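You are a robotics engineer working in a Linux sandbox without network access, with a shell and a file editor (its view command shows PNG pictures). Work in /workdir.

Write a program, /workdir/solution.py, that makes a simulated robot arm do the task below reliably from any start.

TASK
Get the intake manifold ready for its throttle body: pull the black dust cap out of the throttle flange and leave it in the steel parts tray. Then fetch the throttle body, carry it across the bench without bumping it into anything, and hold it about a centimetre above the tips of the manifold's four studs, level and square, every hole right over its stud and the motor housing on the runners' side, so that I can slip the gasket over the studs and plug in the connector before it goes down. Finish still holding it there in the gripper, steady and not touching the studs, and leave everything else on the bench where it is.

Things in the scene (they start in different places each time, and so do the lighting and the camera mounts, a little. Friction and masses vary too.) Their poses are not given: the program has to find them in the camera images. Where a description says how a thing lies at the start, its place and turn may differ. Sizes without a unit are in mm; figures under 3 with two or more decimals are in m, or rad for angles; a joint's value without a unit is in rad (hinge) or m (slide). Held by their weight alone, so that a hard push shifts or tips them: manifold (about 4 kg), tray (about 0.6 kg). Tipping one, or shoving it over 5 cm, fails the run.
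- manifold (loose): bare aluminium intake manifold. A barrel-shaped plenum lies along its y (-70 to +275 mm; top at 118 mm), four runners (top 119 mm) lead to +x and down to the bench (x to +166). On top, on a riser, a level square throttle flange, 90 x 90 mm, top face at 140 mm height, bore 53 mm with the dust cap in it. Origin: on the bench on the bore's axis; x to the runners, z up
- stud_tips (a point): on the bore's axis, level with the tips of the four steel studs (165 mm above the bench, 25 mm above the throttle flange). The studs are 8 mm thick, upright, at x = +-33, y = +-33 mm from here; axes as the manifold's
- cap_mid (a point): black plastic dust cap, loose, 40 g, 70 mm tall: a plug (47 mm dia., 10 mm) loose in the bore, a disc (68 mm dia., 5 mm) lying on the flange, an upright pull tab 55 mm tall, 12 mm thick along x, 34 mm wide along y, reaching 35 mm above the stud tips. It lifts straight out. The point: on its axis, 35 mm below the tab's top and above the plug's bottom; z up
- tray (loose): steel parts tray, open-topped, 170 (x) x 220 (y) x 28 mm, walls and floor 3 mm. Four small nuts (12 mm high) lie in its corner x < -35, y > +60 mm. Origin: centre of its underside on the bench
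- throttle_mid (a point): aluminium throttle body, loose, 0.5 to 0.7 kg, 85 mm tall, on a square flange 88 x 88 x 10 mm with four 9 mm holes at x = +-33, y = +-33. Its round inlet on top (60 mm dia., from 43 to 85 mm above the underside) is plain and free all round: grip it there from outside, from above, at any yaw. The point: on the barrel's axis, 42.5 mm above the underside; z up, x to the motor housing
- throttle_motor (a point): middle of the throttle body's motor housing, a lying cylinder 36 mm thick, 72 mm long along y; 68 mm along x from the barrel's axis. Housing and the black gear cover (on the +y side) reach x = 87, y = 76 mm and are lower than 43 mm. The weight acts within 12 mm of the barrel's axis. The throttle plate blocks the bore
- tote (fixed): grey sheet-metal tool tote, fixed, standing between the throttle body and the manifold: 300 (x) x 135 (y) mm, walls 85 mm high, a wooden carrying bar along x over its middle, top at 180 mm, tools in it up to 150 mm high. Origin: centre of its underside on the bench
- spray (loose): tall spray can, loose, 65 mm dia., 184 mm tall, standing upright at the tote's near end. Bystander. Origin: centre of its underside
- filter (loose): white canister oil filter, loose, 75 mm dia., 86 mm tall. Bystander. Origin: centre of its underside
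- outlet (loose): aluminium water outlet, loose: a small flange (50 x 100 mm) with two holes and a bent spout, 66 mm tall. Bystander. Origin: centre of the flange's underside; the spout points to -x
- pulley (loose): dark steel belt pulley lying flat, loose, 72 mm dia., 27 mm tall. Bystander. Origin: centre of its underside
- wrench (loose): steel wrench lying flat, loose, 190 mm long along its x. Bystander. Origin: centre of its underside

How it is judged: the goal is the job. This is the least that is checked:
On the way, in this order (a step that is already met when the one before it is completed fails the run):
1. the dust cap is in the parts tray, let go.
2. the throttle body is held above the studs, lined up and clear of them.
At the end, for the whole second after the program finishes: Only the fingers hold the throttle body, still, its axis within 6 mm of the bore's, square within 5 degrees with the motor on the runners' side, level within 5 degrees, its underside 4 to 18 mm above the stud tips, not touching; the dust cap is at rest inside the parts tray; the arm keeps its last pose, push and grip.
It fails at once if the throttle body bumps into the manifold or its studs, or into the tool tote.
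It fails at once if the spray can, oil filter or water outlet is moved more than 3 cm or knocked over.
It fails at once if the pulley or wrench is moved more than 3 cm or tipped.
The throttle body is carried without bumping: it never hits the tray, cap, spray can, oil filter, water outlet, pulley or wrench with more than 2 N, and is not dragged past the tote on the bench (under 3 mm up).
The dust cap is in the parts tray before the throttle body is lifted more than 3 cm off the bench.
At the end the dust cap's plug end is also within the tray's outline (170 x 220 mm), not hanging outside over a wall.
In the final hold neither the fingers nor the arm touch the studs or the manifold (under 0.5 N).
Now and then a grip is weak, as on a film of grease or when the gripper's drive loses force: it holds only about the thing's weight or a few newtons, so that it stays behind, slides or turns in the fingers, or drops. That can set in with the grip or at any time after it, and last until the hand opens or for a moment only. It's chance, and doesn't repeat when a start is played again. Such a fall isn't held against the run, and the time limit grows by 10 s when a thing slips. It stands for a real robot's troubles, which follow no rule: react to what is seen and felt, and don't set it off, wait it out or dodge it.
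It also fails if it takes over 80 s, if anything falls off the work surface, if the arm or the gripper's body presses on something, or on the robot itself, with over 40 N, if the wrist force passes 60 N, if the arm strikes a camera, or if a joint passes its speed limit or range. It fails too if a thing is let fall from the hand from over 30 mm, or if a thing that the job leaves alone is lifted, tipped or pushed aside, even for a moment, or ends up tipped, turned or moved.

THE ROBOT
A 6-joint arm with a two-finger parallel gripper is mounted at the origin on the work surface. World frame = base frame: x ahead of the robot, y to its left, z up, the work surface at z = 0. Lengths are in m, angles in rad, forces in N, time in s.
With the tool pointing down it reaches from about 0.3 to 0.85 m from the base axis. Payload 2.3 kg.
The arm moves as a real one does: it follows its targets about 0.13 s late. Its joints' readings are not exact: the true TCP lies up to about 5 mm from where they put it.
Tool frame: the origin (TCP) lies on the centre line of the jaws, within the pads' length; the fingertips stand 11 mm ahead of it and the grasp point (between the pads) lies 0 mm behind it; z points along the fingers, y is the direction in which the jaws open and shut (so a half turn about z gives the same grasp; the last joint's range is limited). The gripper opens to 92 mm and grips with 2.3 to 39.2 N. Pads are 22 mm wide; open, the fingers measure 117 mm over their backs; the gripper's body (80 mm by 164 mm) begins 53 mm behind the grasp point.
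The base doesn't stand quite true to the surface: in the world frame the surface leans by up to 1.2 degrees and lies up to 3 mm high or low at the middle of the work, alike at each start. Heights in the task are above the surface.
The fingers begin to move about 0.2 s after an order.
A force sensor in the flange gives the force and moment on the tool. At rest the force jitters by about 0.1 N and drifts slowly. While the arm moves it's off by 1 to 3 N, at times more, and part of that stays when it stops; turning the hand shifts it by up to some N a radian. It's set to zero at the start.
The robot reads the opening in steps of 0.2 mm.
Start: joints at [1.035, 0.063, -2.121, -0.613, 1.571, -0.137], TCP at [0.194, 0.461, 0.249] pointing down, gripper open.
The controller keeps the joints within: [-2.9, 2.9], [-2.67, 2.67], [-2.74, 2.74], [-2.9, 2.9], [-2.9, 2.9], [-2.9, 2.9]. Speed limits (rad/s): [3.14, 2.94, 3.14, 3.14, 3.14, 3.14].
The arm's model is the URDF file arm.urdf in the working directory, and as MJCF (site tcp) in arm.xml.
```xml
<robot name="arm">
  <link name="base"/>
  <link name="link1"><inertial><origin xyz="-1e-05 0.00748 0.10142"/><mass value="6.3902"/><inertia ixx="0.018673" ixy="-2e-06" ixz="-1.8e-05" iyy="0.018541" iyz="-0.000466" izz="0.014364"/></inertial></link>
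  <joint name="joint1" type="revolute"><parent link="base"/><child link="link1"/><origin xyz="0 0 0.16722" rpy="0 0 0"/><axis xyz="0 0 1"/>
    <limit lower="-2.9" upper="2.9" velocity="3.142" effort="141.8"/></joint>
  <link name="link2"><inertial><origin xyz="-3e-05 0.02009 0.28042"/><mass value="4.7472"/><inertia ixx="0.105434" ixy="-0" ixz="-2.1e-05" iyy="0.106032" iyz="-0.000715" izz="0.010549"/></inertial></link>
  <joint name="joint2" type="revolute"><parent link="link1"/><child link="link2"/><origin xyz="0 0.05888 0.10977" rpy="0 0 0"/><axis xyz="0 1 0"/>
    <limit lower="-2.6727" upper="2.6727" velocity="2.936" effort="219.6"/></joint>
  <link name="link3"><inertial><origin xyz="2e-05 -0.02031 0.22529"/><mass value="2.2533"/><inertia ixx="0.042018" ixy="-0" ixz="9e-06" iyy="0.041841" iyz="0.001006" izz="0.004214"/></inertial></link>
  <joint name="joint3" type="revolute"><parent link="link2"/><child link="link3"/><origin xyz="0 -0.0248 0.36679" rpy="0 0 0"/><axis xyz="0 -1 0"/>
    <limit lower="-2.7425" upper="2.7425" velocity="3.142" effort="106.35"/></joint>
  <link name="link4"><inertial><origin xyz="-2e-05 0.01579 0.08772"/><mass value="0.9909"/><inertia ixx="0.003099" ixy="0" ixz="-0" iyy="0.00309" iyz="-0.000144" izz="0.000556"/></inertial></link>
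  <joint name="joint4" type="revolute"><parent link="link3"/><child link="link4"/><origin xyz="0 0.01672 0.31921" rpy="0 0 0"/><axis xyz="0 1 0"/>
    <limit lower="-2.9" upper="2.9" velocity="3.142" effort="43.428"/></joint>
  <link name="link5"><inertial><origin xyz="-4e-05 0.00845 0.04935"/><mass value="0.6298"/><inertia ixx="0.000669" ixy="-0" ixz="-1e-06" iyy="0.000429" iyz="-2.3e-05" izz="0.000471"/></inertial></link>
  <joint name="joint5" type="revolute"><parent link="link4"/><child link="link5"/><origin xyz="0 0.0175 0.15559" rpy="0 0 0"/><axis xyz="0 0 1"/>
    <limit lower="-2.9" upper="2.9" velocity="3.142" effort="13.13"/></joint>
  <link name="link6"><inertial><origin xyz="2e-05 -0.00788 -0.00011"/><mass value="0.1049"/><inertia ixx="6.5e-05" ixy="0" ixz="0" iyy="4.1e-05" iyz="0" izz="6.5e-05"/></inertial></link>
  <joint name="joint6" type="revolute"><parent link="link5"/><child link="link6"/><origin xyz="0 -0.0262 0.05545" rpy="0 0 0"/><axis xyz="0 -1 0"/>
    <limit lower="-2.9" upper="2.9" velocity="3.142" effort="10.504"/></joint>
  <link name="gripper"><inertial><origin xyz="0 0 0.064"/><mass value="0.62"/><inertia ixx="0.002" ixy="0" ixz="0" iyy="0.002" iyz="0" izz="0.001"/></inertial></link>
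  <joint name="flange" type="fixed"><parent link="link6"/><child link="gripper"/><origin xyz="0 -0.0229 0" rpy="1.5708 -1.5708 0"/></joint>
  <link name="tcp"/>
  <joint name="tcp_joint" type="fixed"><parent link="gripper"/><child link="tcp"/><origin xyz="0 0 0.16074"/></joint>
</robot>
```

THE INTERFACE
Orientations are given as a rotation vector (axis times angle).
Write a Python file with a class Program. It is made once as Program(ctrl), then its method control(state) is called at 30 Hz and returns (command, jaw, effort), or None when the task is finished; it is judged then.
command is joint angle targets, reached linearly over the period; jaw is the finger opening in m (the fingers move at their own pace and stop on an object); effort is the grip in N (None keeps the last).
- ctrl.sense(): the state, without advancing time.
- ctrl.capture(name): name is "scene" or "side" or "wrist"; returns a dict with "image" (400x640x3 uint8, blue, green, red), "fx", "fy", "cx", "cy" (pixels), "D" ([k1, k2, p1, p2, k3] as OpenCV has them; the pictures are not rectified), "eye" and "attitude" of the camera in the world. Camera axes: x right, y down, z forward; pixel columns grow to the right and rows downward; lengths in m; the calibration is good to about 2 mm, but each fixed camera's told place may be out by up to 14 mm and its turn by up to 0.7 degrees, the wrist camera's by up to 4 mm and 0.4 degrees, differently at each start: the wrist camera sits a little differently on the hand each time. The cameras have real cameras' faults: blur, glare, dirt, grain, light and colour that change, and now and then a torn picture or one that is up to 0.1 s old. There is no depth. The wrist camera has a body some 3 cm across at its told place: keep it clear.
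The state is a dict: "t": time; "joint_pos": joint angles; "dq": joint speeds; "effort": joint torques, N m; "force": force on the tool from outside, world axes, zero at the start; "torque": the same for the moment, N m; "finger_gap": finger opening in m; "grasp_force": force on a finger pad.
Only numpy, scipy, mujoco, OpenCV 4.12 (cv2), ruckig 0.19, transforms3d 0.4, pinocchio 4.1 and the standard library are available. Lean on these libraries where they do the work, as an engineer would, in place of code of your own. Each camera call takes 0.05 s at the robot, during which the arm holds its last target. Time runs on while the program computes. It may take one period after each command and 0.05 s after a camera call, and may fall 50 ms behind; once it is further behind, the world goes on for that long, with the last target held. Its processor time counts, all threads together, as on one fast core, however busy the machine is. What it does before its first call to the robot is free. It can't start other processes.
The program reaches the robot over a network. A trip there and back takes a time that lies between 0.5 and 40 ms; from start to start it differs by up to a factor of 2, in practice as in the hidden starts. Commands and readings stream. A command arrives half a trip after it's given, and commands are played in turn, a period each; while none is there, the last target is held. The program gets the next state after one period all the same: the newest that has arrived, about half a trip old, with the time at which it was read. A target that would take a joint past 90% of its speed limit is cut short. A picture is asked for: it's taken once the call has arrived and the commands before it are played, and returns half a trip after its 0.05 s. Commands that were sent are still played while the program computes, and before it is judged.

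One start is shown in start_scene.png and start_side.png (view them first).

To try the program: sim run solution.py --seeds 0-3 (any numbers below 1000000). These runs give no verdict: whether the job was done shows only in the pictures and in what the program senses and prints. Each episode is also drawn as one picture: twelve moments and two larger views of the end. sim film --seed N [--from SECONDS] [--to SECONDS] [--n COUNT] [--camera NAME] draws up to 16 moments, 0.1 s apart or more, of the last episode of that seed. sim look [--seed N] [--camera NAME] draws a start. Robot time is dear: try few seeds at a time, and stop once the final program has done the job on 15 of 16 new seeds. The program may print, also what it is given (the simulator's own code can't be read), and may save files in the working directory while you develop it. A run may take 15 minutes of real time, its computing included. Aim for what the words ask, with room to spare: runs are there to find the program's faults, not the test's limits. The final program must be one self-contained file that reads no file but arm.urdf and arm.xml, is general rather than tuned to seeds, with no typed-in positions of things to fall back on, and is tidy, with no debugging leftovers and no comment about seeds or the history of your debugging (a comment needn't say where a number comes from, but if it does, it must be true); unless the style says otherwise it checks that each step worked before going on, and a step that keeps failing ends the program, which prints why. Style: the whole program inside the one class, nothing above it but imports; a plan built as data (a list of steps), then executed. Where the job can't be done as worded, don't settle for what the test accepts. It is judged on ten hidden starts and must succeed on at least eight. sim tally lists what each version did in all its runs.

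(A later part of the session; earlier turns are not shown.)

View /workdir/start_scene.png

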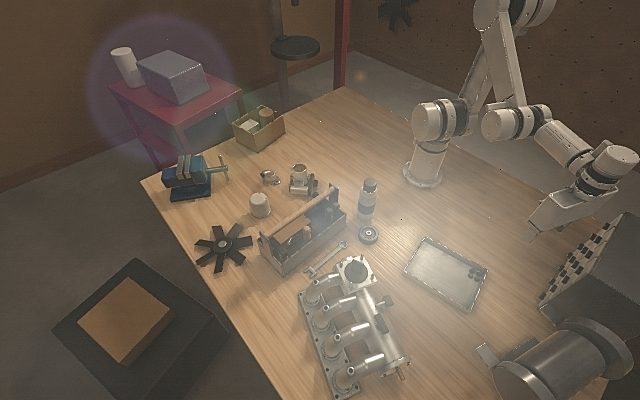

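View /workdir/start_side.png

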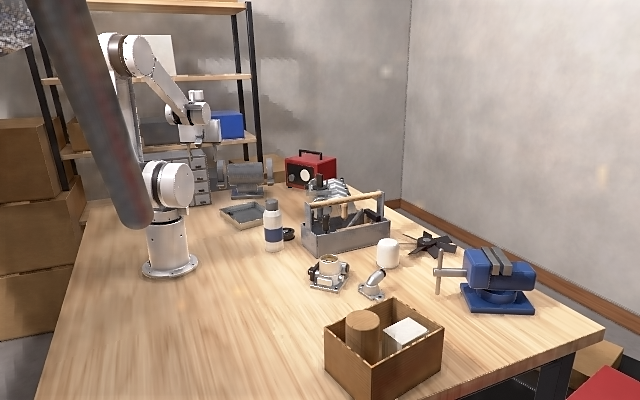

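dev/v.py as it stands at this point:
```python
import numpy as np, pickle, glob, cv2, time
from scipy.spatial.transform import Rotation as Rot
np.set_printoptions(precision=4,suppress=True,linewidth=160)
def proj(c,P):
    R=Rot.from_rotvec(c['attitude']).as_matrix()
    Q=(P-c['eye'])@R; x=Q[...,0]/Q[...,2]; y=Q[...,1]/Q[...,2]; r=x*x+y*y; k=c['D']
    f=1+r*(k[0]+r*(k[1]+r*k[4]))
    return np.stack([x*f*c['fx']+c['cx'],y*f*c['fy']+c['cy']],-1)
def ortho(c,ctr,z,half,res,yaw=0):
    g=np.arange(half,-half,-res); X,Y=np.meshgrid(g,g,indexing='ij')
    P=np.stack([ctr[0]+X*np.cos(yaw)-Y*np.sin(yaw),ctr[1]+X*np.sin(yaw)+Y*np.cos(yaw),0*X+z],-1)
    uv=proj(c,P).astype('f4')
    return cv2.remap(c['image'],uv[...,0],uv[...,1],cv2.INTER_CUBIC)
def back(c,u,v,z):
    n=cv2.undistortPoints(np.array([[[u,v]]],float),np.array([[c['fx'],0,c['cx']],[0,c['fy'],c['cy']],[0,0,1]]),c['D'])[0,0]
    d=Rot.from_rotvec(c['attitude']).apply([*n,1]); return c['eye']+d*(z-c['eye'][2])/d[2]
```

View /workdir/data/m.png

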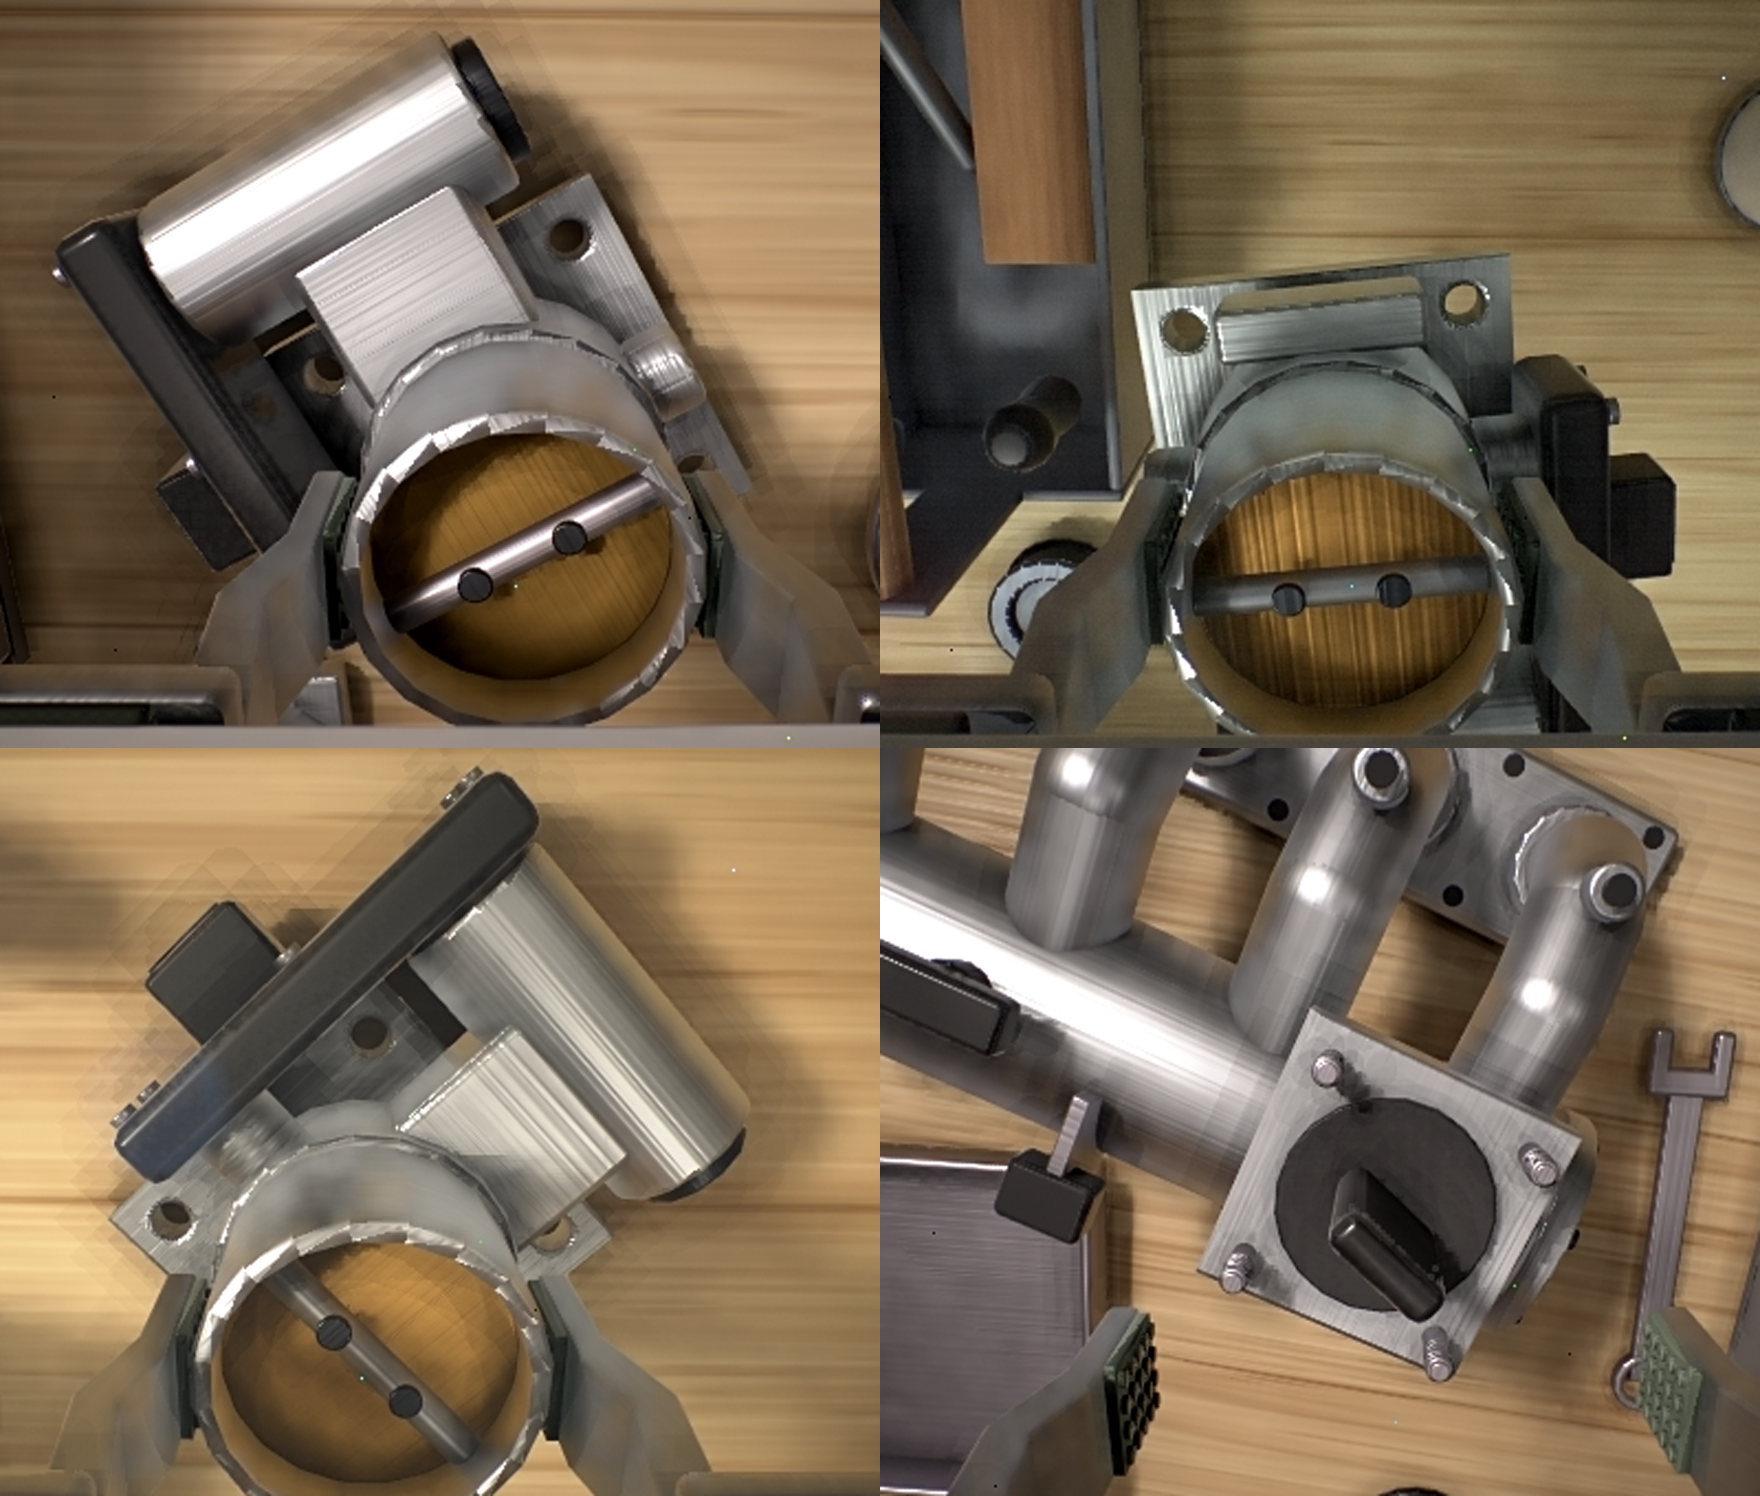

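```bash
cd /workdir; cat > dev/vis.py <<'E'
import cv2
import mujoco
import numpy as np
from scipy.spatial.transform import Rotation


class Program:
    CORNERS = [(33, 33), (33, -33), (-33, 33), (-33, -33)]
    SHAPES = {
        "manifold": [
            ("box", (0, 0, 135), (90, 90, 10), "solid"),
            *[("z", (x, y, 152.5), (8, 25), "solid") for x, y in CORNERS],
            ("y", (0, 102, 80), (76, 345), "solid"),
            *[("x", (60, y, 99), (38, 60), "solid") for y in (-10, 70,150,230)],
        ],
        "cap": [
            ("z", (0, 0, 2.5), (68, 5), "solid"),
            ("box", (0, 0, 32.5), (12, 34, 55), "solid"),
        ],
        "throttle": [
            ("box", (0, 0, 5), (88, 88, 10), "solid"),
            *[("z", (x, y, 10), (9, 0), "mark") for x, y in CORNERS],
            ("z", (0, 0, 85), (60, 0), "mark"),
            ("z", (0, 0, 85), (53, 0), "mark"),
            ("tube", (0, 0, 47), (59, 75), "screen"),
            ("y", (68, 8, 22), (36, 72), "solid"),
            ("box", (30, 54, 22), (114, 14, 38), "solid"),
        ],
        "tray": [
            ("box", (0, 0, 28), (170, 220, 0), "mark"),
            ("box", (0, 0, 28), (164, 214, 0), "mark"),
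        ],
        "tote": [
            ("box", (0, 0, 42.5), (300, 135, 85), "solid"),
            ("x", (0, 0, 169), (22, 300), "solid"),
        ],
    }

    def __init__(self, ctrl):
        self.parts = {name: self.build_part(shapes) for name, shapes in self.SHAPES.items()}
        self.mount = np.eye(4)
        self.undistort = None

    @staticmethod
    def frame(position=(0, 0, 0), turn=(0, 0, 0)):
        pose = np.eye(4)
        pose[:3, :3] = Rotation.from_rotvec(turn).as_matrix()
        pose[:3, 3] = position
        return pose

    @staticmethod
    def apply(pose, points):
        return np.asarray(points) @ pose[:3, :3].T + pose[:3, 3]

    @staticmethod
    def yaw_of(pose):
        return np.arctan2(pose[1, 0], pose[0, 0])

    def build_part(self, shapes):
        """Sample the shapes' edges and compile the solids for hidden-line tests."""
        edges, rods, geoms = [], [], []
        axes = np.eye(3)
        for index, (kind, centre, size, role) in enumerate(shapes):
            centre, half = np.array(centre) / 1000, np.array(size) / 2000
            points, tangents = [], []
            spacing = max(0.002, half.max() / 20)
            if kind == "box":
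                geoms.append((role, "box", centre, np.maximum(half - 2e-4, 1e-4), axes[2]))
                for k in np.flatnonzero(half):
                    count = max(2, int(2 * half[k] / spacing))
                    along = np.outer(np.linspace(-1, 1, count + 2)[1:-1] * half[k], axes[k])
                    for corner in {tuple(half * (1 - axes[k]) * (2 * np.array(s) - 1)) for s in np.ndindex(2, 2, 2)}:
                        points.append(centre + corner + along)
                        tangents.append(np.tile(axes[k], (count, 1)))
            elif kind == "tube":
                for angle in np.linspace(0, 2 * np.pi, 48, endpoint=False):
                    stave = centre + (half[0] - 0.002) * np.array([np.cos(angle), np.sin(angle), 0])
                    geoms.append((role, "cylinder", stave, (0.002, half[1], 0), axes[2]))
            else:
                k = "xyz".index(kind)
                a, b = axes[k - 2], axes[k - 1]
                geoms.append((role, "cylinder", centre, (half[0] - 2e-4, max(half[1] - 2e-4, 1e-4), 0), axes[k]))
                angle = np.linspace(0, 2 * np.pi, max(14, int(2 * np.pi * half[0] / spacing)), endpoint=False)[:, None]
                for end in {-half[1], half[1]}:
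                    points.append(centre + end * axes[k] + half[0] * (np.cos(angle) * a + np.sin(angle) * b))
                    tangents.append(np.cos(angle) * b - np.sin(angle) * a)
                if half[1] and role != "screen":
                    along = np.linspace(-1, 1, int(2 * half[1] / spacing) + 2)[1:-1] * half[1]
                    rods.append((centre, axes[k], half[0], along, index))
            if role != "screen":
                edges.append(np.c_[np.vstack(points), np.vstack(tangents), np.full(len(np.vstack(points)), index)])
        spec = mujoco.MjSpec()
        for role, kind, centre, size, axis in geoms:
            if role != "mark":
                quat = np.zeros(4)
                mujoco.mju_quatZ2Vec(quat, axis)
                spec.worldbody.add_geom(type=getattr(mujoco.mjtGeom, "mjGEOM_" + kind.upper()), pos=centre, size=size, quat=quat)
        model = spec.compile()
        data = mujoco.MjData(model)
        mujoco.mj_forward(model, data)
        return {"edges": np.vstack(edges), "rods": rods, "model": model, "data": data}

    def hidden(self, name, eye, points):
        """Which points (part frame) the part's solids hide from the eye."""
        part = self.parts[name]
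        rays = points - eye
        length = np.linalg.norm(rays, axis=1)
        hit, reach = np.zeros(len(rays), np.int32), np.zeros(len(rays))
        mujoco.mj_multiRay(part["model"], part["data"], eye, (rays / length[:, None]).ravel(), None, True, -1,
                           hit, reach, None, len(rays), 10.0)
        return (hit >= 0) & (reach < length - 5e-4)

    def outline(self, name, pose, camera, others=()):
        """Edge and silhouette samples of a part that the camera can see: points and tangents in the part's frame."""
        part = self.parts[name]
        eye = self.apply(np.linalg.inv(pose), camera[:3, 3])
        rows = [part["edges"]]
        for centre, axis, radius, along, index in part["rods"]:
            across = eye - centre - axis * ((eye - centre) @ axis)
            distance = np.linalg.norm(across)
            if distance > 1.2 * radius:
                across, cos = across / distance, radius / distance
                for side in (-1, 1):
                    rim = radius * (cos * across + side * np.sqrt(1 - cos ** 2) * np.cross(axis, across))
                    rows.append(np.c_[centre + rim + np.outer(along, axis), np.tile([*axis, index], (len(along), 1))])
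        rows = np.vstack(rows)
        rows = rows[~self.hidden(name, eye, rows[:, :3])]
        for other, other_pose in others:
            back = np.linalg.inv(other_pose)
            rows = rows[~self.hidden(other, self.apply(back, camera[:3, 3]), self.apply(back @ pose, rows[:, :3]))]
        return rows

    def make_view(self, shot, gap):
        K = np.array([[shot["fx"], 0, shot["cx"]], [0, shot["fy"], shot["cy"]], [0, 0, 1]])
        if self.undistort is None:
            self.undistort = cv2.initUndistortRectifyMap(K, shot["D"], None, K, shot["image"].shape[1::-1], cv2.CV_32FC1)
        self.K = K
        image = cv2.remap(shot["image"], *self.undistort, cv2.INTER_CUBIC, borderMode=cv2.BORDER_REPLICATE)
        tone = np.log(cv2.GaussianBlur(image.astype(np.float32), (0, 0), 0.7) + 25)
        clear = np.ones(image.shape[:2], np.uint8)
        for side in (-1, 1):
            for box in self.FINGER:
                corners = np.array([(x, side * (y + gap * 500), z) for x in box[0] for y in box[1] for z in box[2]]) / 1000
                cv2.fillConvexPoly(clear, cv2.convexHull(self.pixels(self.apply(np.linalg.inv(self.hand_eye), corners)).astype(np.int32)), 0)
        clear[366:] = 0
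        clear = cv2.erode(clear, np.ones((9, 9), np.uint8), borderValue=0)
        return {"tone": tone, "clear": clear, "told": self.frame(shot["eye"], shot["attitude"]), "image": image}

    FINGER = [((-11, 11), (0, 8), (-11, 11)), ((-11, 11), (4, 16), (-35, -5)), ((-15, 15), (12, 70), (-53, -38))]

    def pixels(self, points):
        return points[..., :2] / np.maximum(points[..., 2:], 1e-3) * self.K.diagonal()[:2] + self.K[:2, 2]

    def measure_edges(self, view, points, tangents, reach):
        """For camera-frame edge samples, the image normal, the offset along it to the nearest strong edge, and that edge's weight."""
        pixel = self.pixels(points)
        along = self.pixels(points + 1e-3 * tangents) - pixel
        along /= np.linalg.norm(along, axis=1, keepdims=True) + 1e-9
        normal = along[:, ::-1] * (1, -1)
        steps = np.arange(-np.ceil(reach) - 1.5, np.ceil(reach) + 1.6, 0.5)
        profile = 0
        for shift in (-1.2, 0, 1.2):
            at = (pixel[:, None] + steps[:, None] * normal[:, None] + shift * along[:, None]).astype(np.float32)
            profile = profile + cv2.remap(view["tone"], at, None, cv2.INTER_LINEAR, borderMode=cv2.BORDER_REPLICATE) / 3
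        slope = np.linalg.norm(profile[:, 2:] - profile[:, :-2], axis=2)
        peaks = (slope[:, 1:-1] >= slope[:, 2:]) & (slope[:, 1:-1] > slope[:, :-2])
        merit = peaks * slope[:, 1:-1] ** 0.7 * np.exp(-(steps[2:-2] / reach) ** 2)
        best, rows = merit.argmax(axis=1), np.arange(len(points))
        before, top, after = (slope[rows, best + k] for k in range(3))
        offset = steps[best + 2] + 0.5 * np.clip(0.5 * (after - before) / (2 * top - before - after + 1e-6), -0.5, 0.5)
        column, row = np.clip(pixel, 0, np.array(view["clear"].shape[::-1]) - 1).astype(int).T
        seen = view["clear"][row, column] > 0
        return normal, offset, seen * peaks[rows, best] * top ** 2 / (top ** 2 + 0.06 ** 2), seen

    def fit(self, name, pose, views, spread, others=(), calibrate=False, reaches=(8, 6, 4, 3, 2.5, 2, 2, 1.5, 1.5)):
        """Refine a part's pose on the edges in the views; returns the pose and the share of its outline that was matched."""
        size = 12 if calibrate else 6
        prior = np.diag(1 / np.r_[spread, [0.003] * 3, [0.004] * 3][:size] ** 2)
        total, mount = np.zeros(size), self.mount
        for turn, reach in enumerate(reaches):
            if turn % 3 == 0:
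                outlines = [self.outline(name, pose, view["told"] @ mount, others) for view in views]
            blocks = []
            for view, rows in zip(views, outlines):
                relative = np.linalg.inv(view["told"] @ mount) @ pose
                turned = relative[:3, :3]
                points = self.apply(relative, rows[:, :3])
                normal, offset, weight, seen = self.measure_edges(view, points, rows[:, 3:6] @ turned.T, reach)
                pull = normal * self.K.diagonal()[:2] / points[:, 2:]
                pull = np.c_[pull, -(pull * points[:, :2]).sum(axis=1) / points[:, 2]]
                jacobian = np.c_[pull @ turned, np.cross(rows[:, :3], pull @ turned), -pull, -np.cross(points, pull)]
                blocks.append(np.c_[jacobian[:, :size], offset, weight][seen])
            table = np.vstack(blocks)
            if len(table) < 30:
                return pose, 0.0
            jacobian, offset, weight = table[:, :size], table[:, -2], table[:, -1]
            step = np.zeros(size)
            for _ in range(4):
                robust = 0.3 * weight / (1 + ((offset - jacobian @ step) / (0.35 * reach)) ** 2)
                step = np.linalg.solve(jacobian.T * robust @ jacobian + prior, jacobian.T @ (robust * offset) - prior @ total)
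            total += step
            pose = pose @ self.frame(step[:3], step[3:6])
            if calibrate:
                mount = mount @ self.frame(step[6:9], step[9:])
        self.mount = mount
        return pose, float(np.mean(weight * (np.abs(offset - jacobian @ step) < 0.8)))
E
cat > dev/off.py <<'E'
import sys; sys.path.insert(0,'dev')
from v import *
import importlib, os, mujoco
Program=importlib.import_module(os.environ.get('MOD','vis')).Program
m=mujoco.MjModel.from_xml_path('arm.xml'); d=mujoco.MjData(m)
def fk(q):
    d.qpos[:]=q; mujoco.mj_kinematics(m,d); T=np.eye(4); T[:3,3]=d.site_xpos[0]; T[:3,:3]=d.site_xmat[0].reshape(3,3); return T
def load(f):
    P=Program(None); L=pickle.load(open(f,'rb')); V=[]
    for c in L:
        if c['name']!='wrist': V.append(None); continue
        P.hand_eye=np.linalg.inv(fk(c['st']['joint_pos']))@P.frame(c['eye'],c['attitude'])
        V.append(P.make_view(c,c['st']['finger_gap']))
    return P,V
def draw(P,v,items,crop=None,s=2):
    im=v['image'].copy(); im[v['clear']==0]//=2
    im=cv2.resize(im,None,fx=s,fy=s,interpolation=cv2.INTER_CUBIC); cam=v['told']@P.mount
    for n,T in items:
        r=P.outline(n,T,cam,[i for i in items if i[0]!=n]); uv=P.pixels(P.apply(np.linalg.inv(cam)@T,r[:,:3]))
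        for u in (uv+.5)*s-.5:
            if abs(u).max()<5000: cv2.circle(im,(int(round(u[0])),int(round(u[1]))),1,(0,255,0),-1)
    return im if crop is None else im[crop[1]*s:crop[3]*s,crop[0]*s:crop[2]*s]
def grid(ims,n,f='data/m.png'):
    ims=list(ims)
    while len(ims)%n: ims.append(0*ims[0])
    cv2.imwrite(f,np.vstack([np.hstack(ims[i:i+n]) for i in range(0,len(ims),n)]))
def show(T): return np.r_[T[:3,3]*1000,np.degrees(Rot.from_matrix(T[:3,:3]).as_euler('ZYX')[::-1])].round(2)
def mshow(T): return np.r_[T[:3,3]*1000,np.degrees(Rot.from_matrix(T[:3,:3]).as_rotvec())].round(2)
E
cat > dev/t1.py <<'E'
from off import *
C={91771:((.6335,.2403),(.4098,-.2385),-28,52),92360:((.5392,.2165),(.4606,-.2363),-5,185),93428:((.6203,.1768),(.4939,-.416),-32,-42),93612:((.6193,.1053),(.5412,-.3558),-15,27)}
ims=[];out={}
for k,(cap,tb,my,ty) in C.items():
    P,V=load(f'data/cl_{k}.pkl'); sp=[.01]*3+[.01,.01,.2]
    t=time.time()
    best=max((P.fit('manifold',P.frame([*cap,0],[0,0,np.radians(my+dy)]),V[1:4],sp) for dy in (-8,-4,0,4,8)),key=lambda r:r[1])
    M,s=P.fit('manifold',best[0],V[1:4],sp,calibrate=True); print(k,show(M),s,mshow(P.mount),time.time()-t)
    best=max((P.fit('throttle',P.frame([*tb,0],[0,0,np.radians(ty+dy)]),V[5:8],sp) for dy in (-8,-4,0,4,8)),key=lambda r:r[1])
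    T,s=P.fit('throttle',best[0],V[4:10],sp,calibrate=True); print(k,show(T),s,mshow(P.mount))
    out[k]=(M,T,P.mount)
    ims+=[draw(P,V[2],[('manifold',M)],(150,20,500,370)),draw(P,V[9],[('throttle',T)],(150,20,500,370))]
grid(ims,4); pickle.dump(out,open('data/poses.pkl','wb'))
E
python dev/t1.py
```

View /workdir/data/m.png

```text
91771 [632.78 240.94  -4.73  -0.8    0.24 -31.29] 0.35799675516899016 [-1.92  0.4   0.17  0.16  0.16  0.06] 0.7347540855407715
91771 [ 409.19 -232.06   -2.15    1.67   -1.55   46.34] 0.42184740202033433 [-1.88  1.38  0.26  0.33  0.19  0.07]
92360 [541.19 219.39  -5.04   0.45   0.64  -4.68] 0.46490365338385986 [1.58 0.88 0.25 0.23 0.09 0.02] 0.5781989097595215
92360 [ 456.53 -237.46   -3.53   -0.66   -1.08 -175.68] 0.45615831326288603 [ 2.12 -0.21 -0.22  0.17 -0.02 -0.02]
93428 [621.38 180.15  -4.8   -0.22   0.33 -29.43] 0.443371009375225 [-1.65  0.11 -0.15  0.21  0.01  0.02] 0.568657636642456
93428 [ 495.26 -417.27   -4.19   -1.35   -0.32  -47.76] 0.4772670725234807 [-1.58 -3.25 -1.43 -0.22 -0.08 -0.01]
93612 [614.58 105.67  -3.86  -0.41   1.11 -15.32] 0.45398799869358114 [-1.06  2.8   1.01  0.29  0.08  0.04] 0.6556887626647949
93612 [ 543.75 -353.67   -2.     -0.27    0.05   28.61] 0.5348448095175691 [-1.29  1.02  0.31 -0.    0.14  0.05]
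```

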